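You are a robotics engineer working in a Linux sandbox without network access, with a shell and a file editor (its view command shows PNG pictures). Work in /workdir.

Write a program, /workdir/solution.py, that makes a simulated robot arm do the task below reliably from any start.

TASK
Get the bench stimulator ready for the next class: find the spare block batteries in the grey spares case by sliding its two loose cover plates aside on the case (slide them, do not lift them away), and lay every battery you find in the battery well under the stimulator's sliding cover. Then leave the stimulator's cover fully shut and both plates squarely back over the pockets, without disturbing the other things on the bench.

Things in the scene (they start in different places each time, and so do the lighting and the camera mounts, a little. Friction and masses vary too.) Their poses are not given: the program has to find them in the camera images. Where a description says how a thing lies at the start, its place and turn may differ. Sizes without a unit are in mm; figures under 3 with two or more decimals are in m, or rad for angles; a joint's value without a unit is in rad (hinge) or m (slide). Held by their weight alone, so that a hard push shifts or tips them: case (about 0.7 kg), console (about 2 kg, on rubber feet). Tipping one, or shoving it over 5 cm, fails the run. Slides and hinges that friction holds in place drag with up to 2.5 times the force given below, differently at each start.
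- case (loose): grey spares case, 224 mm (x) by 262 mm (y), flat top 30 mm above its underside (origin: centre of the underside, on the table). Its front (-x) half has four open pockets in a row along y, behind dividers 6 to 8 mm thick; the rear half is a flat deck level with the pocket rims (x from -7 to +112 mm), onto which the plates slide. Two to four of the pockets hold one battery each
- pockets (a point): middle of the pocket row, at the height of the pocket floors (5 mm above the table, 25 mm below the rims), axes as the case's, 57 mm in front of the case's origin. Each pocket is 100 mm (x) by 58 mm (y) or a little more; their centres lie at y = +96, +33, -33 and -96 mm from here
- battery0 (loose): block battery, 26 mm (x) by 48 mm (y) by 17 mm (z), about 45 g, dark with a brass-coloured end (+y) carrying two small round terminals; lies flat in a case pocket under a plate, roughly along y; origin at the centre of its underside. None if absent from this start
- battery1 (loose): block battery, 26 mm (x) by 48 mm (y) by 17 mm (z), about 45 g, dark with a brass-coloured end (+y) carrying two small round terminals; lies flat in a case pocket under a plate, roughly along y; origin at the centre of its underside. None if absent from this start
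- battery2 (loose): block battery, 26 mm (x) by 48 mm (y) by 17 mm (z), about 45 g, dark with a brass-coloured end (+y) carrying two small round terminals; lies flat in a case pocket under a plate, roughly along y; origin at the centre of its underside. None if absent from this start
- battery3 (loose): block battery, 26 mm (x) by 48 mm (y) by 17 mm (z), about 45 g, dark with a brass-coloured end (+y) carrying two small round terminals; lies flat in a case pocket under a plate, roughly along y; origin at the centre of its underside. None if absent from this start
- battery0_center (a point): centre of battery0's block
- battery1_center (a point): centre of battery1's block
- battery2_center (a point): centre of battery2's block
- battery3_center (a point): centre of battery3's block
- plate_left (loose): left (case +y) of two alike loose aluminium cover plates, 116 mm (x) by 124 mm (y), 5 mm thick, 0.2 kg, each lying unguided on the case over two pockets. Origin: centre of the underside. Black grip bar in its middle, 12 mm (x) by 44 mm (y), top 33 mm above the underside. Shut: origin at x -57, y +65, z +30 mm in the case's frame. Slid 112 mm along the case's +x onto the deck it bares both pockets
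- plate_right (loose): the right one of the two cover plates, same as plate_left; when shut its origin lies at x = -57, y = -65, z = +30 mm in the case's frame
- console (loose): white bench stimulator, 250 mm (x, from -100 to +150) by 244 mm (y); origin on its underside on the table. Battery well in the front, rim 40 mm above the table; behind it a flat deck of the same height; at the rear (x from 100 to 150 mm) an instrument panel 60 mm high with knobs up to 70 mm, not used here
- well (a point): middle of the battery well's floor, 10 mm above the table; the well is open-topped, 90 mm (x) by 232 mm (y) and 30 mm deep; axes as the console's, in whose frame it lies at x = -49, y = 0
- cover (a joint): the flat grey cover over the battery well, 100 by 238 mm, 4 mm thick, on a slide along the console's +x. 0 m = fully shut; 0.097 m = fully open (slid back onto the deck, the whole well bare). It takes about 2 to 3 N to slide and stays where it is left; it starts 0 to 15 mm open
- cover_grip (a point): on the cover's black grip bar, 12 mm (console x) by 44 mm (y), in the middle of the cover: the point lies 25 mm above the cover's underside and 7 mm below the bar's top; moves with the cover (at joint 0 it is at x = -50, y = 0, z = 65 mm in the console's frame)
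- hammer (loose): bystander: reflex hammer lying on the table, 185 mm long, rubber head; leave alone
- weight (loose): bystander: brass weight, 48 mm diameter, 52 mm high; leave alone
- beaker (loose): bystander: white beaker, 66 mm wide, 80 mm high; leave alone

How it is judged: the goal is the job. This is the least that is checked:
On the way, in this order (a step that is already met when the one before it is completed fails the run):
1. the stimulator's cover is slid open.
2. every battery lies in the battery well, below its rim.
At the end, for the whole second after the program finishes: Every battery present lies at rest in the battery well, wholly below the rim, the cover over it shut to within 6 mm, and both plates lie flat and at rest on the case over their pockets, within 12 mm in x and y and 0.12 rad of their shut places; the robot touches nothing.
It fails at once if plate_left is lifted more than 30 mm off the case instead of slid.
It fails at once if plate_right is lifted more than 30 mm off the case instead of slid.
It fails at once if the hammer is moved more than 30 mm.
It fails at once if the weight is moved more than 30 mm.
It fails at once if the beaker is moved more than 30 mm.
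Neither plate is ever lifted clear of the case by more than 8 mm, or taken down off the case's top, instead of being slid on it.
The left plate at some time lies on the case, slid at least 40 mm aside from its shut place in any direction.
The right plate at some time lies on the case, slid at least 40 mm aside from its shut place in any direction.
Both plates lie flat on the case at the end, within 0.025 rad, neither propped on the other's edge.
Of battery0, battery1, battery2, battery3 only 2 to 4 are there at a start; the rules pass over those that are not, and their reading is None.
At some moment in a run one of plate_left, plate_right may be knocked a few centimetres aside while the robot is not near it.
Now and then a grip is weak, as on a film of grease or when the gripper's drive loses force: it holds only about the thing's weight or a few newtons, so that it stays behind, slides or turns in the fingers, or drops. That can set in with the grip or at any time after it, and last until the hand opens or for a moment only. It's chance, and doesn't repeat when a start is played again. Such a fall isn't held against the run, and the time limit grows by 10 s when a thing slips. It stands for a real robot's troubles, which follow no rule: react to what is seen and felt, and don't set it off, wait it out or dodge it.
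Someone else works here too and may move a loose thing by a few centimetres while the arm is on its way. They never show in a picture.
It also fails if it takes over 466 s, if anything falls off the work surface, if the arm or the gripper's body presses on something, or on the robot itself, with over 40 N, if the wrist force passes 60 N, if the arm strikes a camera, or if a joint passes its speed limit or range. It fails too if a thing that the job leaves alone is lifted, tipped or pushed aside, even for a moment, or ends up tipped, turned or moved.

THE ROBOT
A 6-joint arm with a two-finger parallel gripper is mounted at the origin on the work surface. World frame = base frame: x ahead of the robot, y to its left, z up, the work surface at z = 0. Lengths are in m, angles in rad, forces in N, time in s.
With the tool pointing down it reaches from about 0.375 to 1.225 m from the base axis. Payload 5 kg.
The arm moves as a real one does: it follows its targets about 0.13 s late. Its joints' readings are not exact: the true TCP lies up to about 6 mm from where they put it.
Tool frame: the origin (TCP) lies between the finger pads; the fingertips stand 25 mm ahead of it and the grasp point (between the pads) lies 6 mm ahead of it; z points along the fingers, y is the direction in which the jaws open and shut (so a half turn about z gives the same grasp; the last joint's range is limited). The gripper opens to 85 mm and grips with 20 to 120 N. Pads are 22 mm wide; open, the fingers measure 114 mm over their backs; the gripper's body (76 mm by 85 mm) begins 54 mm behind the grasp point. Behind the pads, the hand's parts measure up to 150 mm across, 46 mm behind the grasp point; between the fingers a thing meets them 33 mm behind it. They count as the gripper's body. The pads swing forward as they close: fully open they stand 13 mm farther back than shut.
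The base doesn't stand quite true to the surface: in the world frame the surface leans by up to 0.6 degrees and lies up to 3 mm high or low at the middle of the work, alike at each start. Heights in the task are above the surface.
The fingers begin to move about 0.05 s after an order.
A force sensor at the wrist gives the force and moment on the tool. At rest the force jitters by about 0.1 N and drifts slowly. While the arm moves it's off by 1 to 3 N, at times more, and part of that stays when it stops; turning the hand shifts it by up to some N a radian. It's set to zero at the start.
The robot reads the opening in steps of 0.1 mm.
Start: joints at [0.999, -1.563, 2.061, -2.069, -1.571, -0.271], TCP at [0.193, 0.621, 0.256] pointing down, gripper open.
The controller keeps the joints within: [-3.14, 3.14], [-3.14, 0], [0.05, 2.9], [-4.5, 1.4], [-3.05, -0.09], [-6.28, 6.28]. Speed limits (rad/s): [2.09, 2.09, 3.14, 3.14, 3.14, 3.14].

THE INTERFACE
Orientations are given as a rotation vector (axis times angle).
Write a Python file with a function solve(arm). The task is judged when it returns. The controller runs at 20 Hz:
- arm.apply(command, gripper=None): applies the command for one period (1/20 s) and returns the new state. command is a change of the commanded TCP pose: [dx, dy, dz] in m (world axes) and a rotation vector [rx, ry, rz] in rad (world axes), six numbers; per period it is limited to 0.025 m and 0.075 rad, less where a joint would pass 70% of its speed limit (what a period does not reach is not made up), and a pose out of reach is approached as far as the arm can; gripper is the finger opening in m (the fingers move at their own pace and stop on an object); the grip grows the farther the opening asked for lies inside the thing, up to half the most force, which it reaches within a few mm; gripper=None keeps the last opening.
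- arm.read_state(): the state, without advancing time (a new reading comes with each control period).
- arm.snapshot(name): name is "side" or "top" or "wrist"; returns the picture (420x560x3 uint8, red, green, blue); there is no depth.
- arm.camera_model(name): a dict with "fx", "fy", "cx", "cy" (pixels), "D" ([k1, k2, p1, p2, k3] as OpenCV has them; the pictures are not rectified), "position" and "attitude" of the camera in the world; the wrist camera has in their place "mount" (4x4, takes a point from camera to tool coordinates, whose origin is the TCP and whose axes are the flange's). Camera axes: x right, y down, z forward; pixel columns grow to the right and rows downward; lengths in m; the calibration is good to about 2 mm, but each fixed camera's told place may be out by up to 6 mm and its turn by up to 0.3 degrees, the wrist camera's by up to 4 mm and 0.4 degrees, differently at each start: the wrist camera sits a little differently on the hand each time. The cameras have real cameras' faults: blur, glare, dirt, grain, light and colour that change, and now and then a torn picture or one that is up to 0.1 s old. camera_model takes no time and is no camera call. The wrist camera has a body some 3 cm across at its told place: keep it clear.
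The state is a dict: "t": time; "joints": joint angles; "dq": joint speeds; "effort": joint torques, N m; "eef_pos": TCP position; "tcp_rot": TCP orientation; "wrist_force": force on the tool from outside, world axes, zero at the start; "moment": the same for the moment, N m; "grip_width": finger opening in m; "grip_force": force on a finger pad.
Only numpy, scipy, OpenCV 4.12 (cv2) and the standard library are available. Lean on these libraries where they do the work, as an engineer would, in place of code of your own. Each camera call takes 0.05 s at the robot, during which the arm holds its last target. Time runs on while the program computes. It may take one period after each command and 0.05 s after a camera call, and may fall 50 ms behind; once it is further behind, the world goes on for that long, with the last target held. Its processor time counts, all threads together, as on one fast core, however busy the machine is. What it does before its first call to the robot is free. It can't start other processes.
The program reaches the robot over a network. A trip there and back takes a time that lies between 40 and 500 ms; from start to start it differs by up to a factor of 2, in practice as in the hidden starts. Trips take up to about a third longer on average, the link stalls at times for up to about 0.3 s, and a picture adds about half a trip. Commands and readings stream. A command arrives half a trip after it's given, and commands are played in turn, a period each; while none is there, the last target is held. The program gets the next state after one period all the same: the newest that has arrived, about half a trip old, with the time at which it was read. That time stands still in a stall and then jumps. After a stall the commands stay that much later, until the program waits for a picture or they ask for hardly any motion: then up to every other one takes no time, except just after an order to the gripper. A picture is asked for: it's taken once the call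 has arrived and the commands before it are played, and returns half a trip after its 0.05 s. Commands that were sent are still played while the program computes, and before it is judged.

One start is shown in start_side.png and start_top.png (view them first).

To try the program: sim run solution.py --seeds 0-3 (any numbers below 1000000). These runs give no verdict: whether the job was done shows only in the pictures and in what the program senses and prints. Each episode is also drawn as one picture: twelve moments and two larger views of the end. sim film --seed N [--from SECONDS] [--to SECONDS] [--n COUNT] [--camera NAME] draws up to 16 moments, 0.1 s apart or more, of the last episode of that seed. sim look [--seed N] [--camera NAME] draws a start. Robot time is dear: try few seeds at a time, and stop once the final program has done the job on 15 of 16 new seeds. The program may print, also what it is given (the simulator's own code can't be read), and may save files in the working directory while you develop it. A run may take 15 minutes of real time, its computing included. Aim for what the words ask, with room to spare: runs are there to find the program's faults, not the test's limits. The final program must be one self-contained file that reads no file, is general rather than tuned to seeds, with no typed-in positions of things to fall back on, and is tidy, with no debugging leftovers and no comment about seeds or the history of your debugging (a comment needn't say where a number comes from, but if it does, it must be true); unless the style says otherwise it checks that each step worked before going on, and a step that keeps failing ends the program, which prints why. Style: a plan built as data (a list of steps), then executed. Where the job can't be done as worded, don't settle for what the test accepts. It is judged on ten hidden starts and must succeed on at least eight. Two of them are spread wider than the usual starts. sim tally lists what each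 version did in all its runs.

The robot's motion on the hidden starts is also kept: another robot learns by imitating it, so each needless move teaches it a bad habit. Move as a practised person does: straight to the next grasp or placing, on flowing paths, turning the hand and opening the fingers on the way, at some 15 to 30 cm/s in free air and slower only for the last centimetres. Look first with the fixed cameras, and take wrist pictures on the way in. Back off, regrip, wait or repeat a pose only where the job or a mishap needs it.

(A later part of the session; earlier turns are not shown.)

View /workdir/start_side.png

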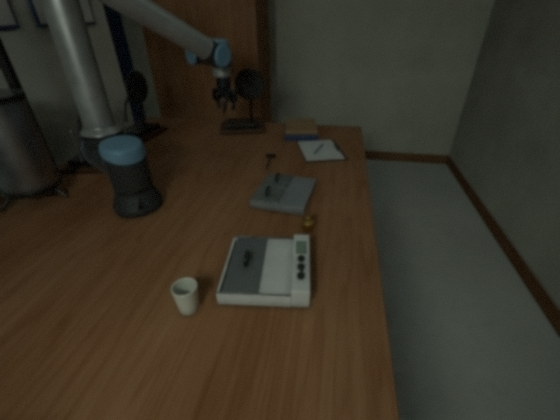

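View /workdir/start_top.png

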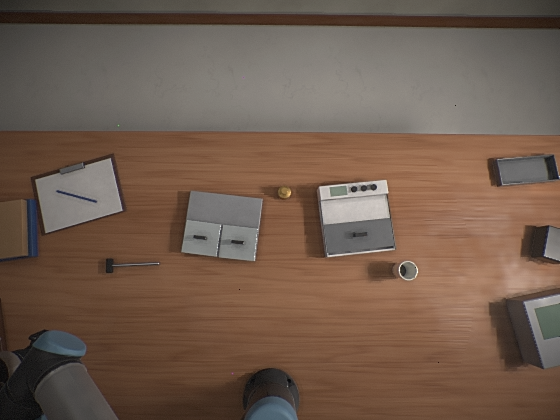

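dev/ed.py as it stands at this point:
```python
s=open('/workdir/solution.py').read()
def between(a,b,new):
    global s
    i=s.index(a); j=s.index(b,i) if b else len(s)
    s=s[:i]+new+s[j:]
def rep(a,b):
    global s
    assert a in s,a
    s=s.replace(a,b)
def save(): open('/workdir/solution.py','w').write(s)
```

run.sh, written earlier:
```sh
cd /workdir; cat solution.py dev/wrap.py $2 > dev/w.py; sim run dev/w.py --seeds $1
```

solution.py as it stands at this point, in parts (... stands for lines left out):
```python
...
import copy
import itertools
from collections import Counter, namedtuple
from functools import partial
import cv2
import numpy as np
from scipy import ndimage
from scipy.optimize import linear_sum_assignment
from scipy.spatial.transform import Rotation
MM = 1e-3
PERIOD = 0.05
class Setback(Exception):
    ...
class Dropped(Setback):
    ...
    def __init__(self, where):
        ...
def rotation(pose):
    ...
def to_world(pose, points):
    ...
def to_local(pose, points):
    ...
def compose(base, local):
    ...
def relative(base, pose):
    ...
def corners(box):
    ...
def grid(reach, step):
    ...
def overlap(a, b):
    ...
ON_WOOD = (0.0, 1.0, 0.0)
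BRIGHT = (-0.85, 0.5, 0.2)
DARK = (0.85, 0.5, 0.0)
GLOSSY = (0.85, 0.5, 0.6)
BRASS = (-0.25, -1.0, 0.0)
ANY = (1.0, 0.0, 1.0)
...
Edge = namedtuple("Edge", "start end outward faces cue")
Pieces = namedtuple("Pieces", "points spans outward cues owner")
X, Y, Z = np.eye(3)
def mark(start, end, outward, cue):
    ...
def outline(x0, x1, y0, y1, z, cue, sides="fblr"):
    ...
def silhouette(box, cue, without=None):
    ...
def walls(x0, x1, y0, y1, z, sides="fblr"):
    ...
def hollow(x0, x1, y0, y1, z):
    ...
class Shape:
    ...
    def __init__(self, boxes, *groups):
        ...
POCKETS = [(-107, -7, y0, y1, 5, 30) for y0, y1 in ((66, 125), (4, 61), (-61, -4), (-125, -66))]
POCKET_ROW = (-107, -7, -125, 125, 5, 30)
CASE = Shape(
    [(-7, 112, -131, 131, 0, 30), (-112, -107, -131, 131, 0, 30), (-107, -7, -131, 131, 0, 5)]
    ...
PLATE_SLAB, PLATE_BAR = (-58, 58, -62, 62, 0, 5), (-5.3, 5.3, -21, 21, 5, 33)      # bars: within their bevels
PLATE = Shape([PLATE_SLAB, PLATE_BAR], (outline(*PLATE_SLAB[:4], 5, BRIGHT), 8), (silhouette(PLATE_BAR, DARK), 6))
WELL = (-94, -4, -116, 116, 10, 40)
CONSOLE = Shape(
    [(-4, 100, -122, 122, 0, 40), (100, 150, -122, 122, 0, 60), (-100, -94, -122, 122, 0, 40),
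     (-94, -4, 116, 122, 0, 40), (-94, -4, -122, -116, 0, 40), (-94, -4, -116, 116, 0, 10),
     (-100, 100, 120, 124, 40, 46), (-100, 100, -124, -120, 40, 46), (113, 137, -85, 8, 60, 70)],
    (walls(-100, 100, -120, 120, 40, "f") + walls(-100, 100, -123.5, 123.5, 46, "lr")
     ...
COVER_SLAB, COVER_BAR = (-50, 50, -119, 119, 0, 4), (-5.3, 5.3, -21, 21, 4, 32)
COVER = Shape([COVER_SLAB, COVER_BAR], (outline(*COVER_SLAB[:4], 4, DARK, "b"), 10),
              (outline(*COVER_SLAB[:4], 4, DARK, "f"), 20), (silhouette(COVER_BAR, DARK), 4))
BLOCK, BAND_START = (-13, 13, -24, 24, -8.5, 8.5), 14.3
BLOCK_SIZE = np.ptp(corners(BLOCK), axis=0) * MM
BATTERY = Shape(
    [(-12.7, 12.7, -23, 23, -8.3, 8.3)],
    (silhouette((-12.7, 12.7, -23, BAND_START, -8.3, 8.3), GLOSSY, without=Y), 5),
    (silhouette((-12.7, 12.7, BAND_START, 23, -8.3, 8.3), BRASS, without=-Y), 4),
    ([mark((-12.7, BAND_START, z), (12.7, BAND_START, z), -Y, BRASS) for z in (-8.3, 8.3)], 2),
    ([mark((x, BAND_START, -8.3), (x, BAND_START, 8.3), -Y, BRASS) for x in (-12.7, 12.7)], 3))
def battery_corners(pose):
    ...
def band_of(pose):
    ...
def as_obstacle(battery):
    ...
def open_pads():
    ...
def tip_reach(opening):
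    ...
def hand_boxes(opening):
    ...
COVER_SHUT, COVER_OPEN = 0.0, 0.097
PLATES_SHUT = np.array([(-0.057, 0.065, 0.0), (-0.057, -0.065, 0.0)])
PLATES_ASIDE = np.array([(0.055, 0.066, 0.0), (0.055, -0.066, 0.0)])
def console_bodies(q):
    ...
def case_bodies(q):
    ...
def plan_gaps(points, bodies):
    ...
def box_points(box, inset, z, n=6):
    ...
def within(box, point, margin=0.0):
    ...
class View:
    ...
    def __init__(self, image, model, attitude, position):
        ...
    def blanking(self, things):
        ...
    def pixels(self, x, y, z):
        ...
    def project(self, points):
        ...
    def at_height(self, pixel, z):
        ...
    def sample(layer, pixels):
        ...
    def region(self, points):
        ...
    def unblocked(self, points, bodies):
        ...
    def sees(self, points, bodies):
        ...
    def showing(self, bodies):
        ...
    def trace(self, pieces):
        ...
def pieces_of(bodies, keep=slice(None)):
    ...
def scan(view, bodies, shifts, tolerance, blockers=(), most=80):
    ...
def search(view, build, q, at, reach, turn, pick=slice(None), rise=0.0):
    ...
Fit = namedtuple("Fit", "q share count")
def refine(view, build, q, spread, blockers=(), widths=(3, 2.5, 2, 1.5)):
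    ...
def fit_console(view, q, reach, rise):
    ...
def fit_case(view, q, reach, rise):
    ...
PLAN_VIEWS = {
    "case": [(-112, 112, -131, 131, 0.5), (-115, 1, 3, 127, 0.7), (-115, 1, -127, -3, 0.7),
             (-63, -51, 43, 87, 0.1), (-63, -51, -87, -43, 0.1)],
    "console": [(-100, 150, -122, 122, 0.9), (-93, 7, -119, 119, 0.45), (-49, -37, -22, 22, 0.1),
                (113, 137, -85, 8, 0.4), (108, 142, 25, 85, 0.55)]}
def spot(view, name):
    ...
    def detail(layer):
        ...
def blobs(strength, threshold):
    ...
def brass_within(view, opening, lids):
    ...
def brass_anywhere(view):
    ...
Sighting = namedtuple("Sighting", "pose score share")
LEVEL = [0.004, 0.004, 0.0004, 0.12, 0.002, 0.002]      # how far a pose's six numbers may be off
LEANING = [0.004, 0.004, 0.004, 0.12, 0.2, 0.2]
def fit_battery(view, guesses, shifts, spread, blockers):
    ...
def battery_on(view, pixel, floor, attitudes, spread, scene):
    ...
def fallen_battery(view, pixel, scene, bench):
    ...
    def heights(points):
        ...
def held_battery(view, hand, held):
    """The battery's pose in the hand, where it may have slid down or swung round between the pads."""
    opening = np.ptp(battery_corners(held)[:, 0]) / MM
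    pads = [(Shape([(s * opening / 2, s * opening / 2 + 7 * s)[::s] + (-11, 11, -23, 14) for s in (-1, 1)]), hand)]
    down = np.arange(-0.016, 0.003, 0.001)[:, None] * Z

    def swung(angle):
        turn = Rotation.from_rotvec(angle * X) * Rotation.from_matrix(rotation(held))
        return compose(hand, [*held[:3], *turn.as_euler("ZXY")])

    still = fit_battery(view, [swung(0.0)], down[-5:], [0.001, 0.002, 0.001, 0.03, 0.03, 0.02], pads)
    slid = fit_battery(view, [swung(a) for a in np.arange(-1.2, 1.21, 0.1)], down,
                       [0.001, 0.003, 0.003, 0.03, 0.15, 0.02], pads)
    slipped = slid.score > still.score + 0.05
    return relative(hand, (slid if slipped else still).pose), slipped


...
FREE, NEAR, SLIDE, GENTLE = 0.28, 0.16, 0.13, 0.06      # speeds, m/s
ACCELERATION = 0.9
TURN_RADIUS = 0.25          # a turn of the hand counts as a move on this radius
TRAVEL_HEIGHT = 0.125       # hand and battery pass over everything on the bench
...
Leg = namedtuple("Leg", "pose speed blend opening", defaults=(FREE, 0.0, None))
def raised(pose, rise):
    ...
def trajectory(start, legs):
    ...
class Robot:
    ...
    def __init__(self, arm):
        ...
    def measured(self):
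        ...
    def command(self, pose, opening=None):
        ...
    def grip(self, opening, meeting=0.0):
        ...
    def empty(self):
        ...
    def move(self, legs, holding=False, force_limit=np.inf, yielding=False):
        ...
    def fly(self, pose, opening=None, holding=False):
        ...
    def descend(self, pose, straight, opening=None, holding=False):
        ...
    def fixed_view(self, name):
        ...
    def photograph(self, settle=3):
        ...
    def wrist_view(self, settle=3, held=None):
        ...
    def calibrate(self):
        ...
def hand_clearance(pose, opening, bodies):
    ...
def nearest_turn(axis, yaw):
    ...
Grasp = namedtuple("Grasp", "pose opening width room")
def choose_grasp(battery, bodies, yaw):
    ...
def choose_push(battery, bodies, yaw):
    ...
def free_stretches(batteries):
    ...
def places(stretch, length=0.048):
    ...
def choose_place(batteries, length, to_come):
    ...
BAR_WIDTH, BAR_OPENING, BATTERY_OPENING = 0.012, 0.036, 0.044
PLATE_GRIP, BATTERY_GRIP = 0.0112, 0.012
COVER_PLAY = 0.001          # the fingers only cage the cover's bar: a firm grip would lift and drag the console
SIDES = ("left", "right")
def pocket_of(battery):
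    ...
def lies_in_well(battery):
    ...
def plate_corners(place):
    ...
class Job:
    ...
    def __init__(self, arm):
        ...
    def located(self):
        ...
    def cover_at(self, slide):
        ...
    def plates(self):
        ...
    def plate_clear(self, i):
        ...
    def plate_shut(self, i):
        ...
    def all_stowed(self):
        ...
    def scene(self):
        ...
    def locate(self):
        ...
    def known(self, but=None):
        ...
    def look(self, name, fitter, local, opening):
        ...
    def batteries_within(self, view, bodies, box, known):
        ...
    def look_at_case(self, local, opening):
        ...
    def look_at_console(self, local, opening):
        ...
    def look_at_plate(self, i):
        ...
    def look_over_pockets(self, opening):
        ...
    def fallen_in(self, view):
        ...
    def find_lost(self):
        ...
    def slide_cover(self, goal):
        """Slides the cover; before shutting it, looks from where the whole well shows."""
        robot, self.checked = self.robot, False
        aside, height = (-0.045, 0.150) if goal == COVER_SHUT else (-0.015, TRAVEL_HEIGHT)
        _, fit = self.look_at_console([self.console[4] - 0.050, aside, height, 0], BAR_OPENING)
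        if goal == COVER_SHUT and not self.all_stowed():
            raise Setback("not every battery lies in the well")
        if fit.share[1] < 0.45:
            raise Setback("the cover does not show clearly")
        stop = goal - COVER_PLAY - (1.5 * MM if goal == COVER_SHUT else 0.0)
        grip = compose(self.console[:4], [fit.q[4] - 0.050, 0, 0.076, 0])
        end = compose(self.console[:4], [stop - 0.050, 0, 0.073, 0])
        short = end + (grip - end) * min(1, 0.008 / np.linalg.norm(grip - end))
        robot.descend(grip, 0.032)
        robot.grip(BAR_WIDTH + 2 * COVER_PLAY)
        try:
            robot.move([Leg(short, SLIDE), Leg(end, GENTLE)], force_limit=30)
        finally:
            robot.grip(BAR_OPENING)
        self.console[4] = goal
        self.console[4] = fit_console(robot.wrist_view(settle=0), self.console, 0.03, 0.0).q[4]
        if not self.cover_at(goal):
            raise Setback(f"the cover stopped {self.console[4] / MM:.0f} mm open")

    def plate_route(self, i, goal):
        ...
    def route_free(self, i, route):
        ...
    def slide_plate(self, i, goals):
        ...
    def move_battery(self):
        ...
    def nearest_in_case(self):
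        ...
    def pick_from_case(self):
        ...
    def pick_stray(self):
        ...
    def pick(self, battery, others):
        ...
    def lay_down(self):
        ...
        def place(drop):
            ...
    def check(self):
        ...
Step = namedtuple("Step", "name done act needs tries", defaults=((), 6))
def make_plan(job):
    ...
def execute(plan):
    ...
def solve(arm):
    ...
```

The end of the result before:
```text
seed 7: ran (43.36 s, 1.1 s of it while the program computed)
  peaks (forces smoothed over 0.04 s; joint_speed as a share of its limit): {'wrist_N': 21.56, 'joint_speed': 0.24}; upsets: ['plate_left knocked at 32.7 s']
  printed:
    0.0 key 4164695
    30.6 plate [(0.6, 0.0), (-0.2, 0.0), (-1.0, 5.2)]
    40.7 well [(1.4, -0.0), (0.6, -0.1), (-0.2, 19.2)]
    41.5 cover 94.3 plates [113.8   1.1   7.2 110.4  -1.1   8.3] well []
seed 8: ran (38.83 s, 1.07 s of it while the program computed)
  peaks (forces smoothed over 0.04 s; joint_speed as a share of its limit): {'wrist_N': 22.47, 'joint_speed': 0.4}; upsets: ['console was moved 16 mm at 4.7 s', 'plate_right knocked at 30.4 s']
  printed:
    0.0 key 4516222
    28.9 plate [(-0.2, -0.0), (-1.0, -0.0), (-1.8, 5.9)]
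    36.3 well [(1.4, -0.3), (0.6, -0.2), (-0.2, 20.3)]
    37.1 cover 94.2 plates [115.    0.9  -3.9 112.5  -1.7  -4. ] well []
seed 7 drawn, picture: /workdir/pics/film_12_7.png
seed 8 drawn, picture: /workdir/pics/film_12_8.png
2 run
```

```bash
cd /workdir; python3 - <<'E'
import sys; sys.path.insert(0,'dev')
from ed import *
rep("stop = goal - COVER_PLAY - (1.5 * MM if goal == COVER_SHUT else 0.0)","stop = goal - COVER_PLAY - 1.5 * MM if goal == COVER_SHUT else goal + COVER_PLAY")
rep("    return relative(hand, (slid if slipped else still).pose), slipped","    return relative(hand, slid.pose) if slipped else held, slipped")
save()
E
cat > dev/drop.py <<'E'
_D={'n':0,'at':None,'k':0,'c':0,'rng':None,'was':False}
def _HOOK(a,c,g):
    j=_J[0]; r=j.robot
    if _D['rng'] is None: _D['rng']=np.random.default_rng(int(abs(r.cameras['top']['position'][0])*1e7)+_SALT)
    if j.held is None: _D['was']=False; _D['at']=None
    elif not _D['was']:
        _D['was']=True; _D['k']=0; _D['c']+=1
        if _D['n']<4 and _D['c']%2==1:
            d=np.linalg.norm(to_world(j.console[:4],[-.049,0,0])[:2]-r.pose[:2]); _D['at']=int(_D['rng'].uniform(5,14+d/.014)); _D['n']+=1
    if _D['at'] is not None:
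        _D['k']+=1
        if _D['k']==_D['at']: g=float(r.state['grip_width'] if r.state['grip_force']>1 else .025)+.004; print('INJECT drop near',r.pose*1e3)
        if _D['k']==_D['at']+4: g=r.opening
    return c,g
_SALT=0
E
bash dev/run.sh 9-11 dev/drop.py
```

```text
seed 9: ran (123.64 s, 16.24 s of it while the program computed)
  peaks (forces smoothed over 0.04 s; joint_speed as a share of its limit): {'wrist_N': 9.42, 'joint_speed': 0.36}; upsets: ['console was moved 22 mm at 3.4 s', 'plate_right knocked at 39.2 s']
  printed:
    0.0 key 4300323
    25.1 INJECT drop near [ 546.4 -258.5  132.   244.1]
    25.2 Setback in 'lay the batteries in the well': the fingers lost their hold.
    42.1 INJECT drop near [411.5 328.7 131.9 134.3]
    43.1 Setback in 'lay the batteries in the well': the fingers lost their hold.
    60.1 Setback in 'lay the batteries in the well': a plate lies over a pocket.
    70.5 INJECT drop near [439.3 148.7 131.9 121.4]
    71.7 Setback in 'lay the batteries in the well': the fingers lost their hold.
    88.7 INJECT drop near [424.8 219.1  67.4 146.2]
    90.3 Setback in 'lay the batteries in the well': the fingers lost their hold.
    122.0 Done: 4 batteries in the well, the cover and both plates shut.
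    122.0 cover 0.7 plates [-1.7  1.5 10.4 -0.1  0.5  7.6] well [[-21, 71, 18, 153], [-50, 17, 18, 9], [-51, -36, 23, 63], [-50, -88, 18, -2]]
seed 10: ran (90.63 s, 43.76 s of it while the program computed)
  peaks (forces smoothed over 0.04 s; joint_speed as a share of its limit): {'wrist_N': 8.03, 'joint_speed': 0.35}; upsets: ['plate_left knocked at 16.9 s']
  printed:
    0.0 key 4564713
    26.0 INJECT drop near [ 563.8   85.4  127.4 -120.1]
    27.1 Setback in 'lay the batteries in the well': the fingers lost their hold.
    32.0 Setback in 'lay the batteries in the well': there is no room for the fingers beside the battery.
    41.6 Setback in 'lay the batteries in the well': the fingers lost their hold.
    50.5 Setback in 'lay the batteries in the well': there is no room for the fingers beside the battery.
    53.4 Setback in 'lay the batteries in the well': there is no room for the fingers beside the battery.
    57.2 Setback in 'lay the batteries in the well': there is no room for the fingers beside the battery.
    61.0 Setback in 'lay the batteries in the well': there is no room for the fingers beside the battery.
    65.0 Setback in 'lay the batteries in the well': there is no room for the fingers beside the battery.
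    68.5 Setback in 'lay the batteries in the well': there is no room for the fingers beside the battery.
    72.3 Setback in 'lay the batteries in the well': there is no room for the fingers beside the battery.
    75.6 Setback in 'lay the batteries in the well': there is no room for the fingers beside the battery.
    79.1 Setback in 'lay the batteries in the well': there is no room for the fingers beside the battery.
    82.6 Setback in 'lay the batteries in the well': there is no room for the fingers beside the battery.
    86.2 Setback in 'lay the batteries in the well': there is no room for the fingers beside the battery.
    86.2 Stopped: could not lay the batteries in the well: there is no room for the fingers beside the battery.
    86.2 cover 95.9 plates [155.6  -2.5 -25.  110.9  -0.4  -3. ] well []
seed 11: ran (75.12 s, 4.1 s of it while the program computed)
  peaks (forces smoothed over 0.04 s; joint_speed as a share of its limit): {'wrist_N': 11.2, 'joint_speed': 0.46}; upsets: ['plate_right knocked at 28.0 s']
  printed:
    0.0 key 4266261
    27.7 INJECT drop near [ 408.1 -117.9  128.1  -80.1]
    29.3 Setback in 'lay the batteries in the well': the fingers lost their hold.
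    43.9 INJECT drop near [ 436.9  -28.3  128.6 -332.5]
    45.1 Setback in 'lay the batteries in the well': the fingers lost their hold.
    73.4 Done: 2 batteries in the well, the cover and both plates shut.
    73.4 cover 0.7 plates [-1.9  0.6  6.6 -0.8  1.3 -3.2] well [[-49, 58, 18, -3128], [-49, -20, 18, 38]]
seed 9 drawn, picture: /workdir/pics/film_15_9.png
seed 10 drawn, picture: /workdir/pics/film_15_10.png
seed 11 drawn, picture: /workdir/pics/film_15_11.png
3 run
```

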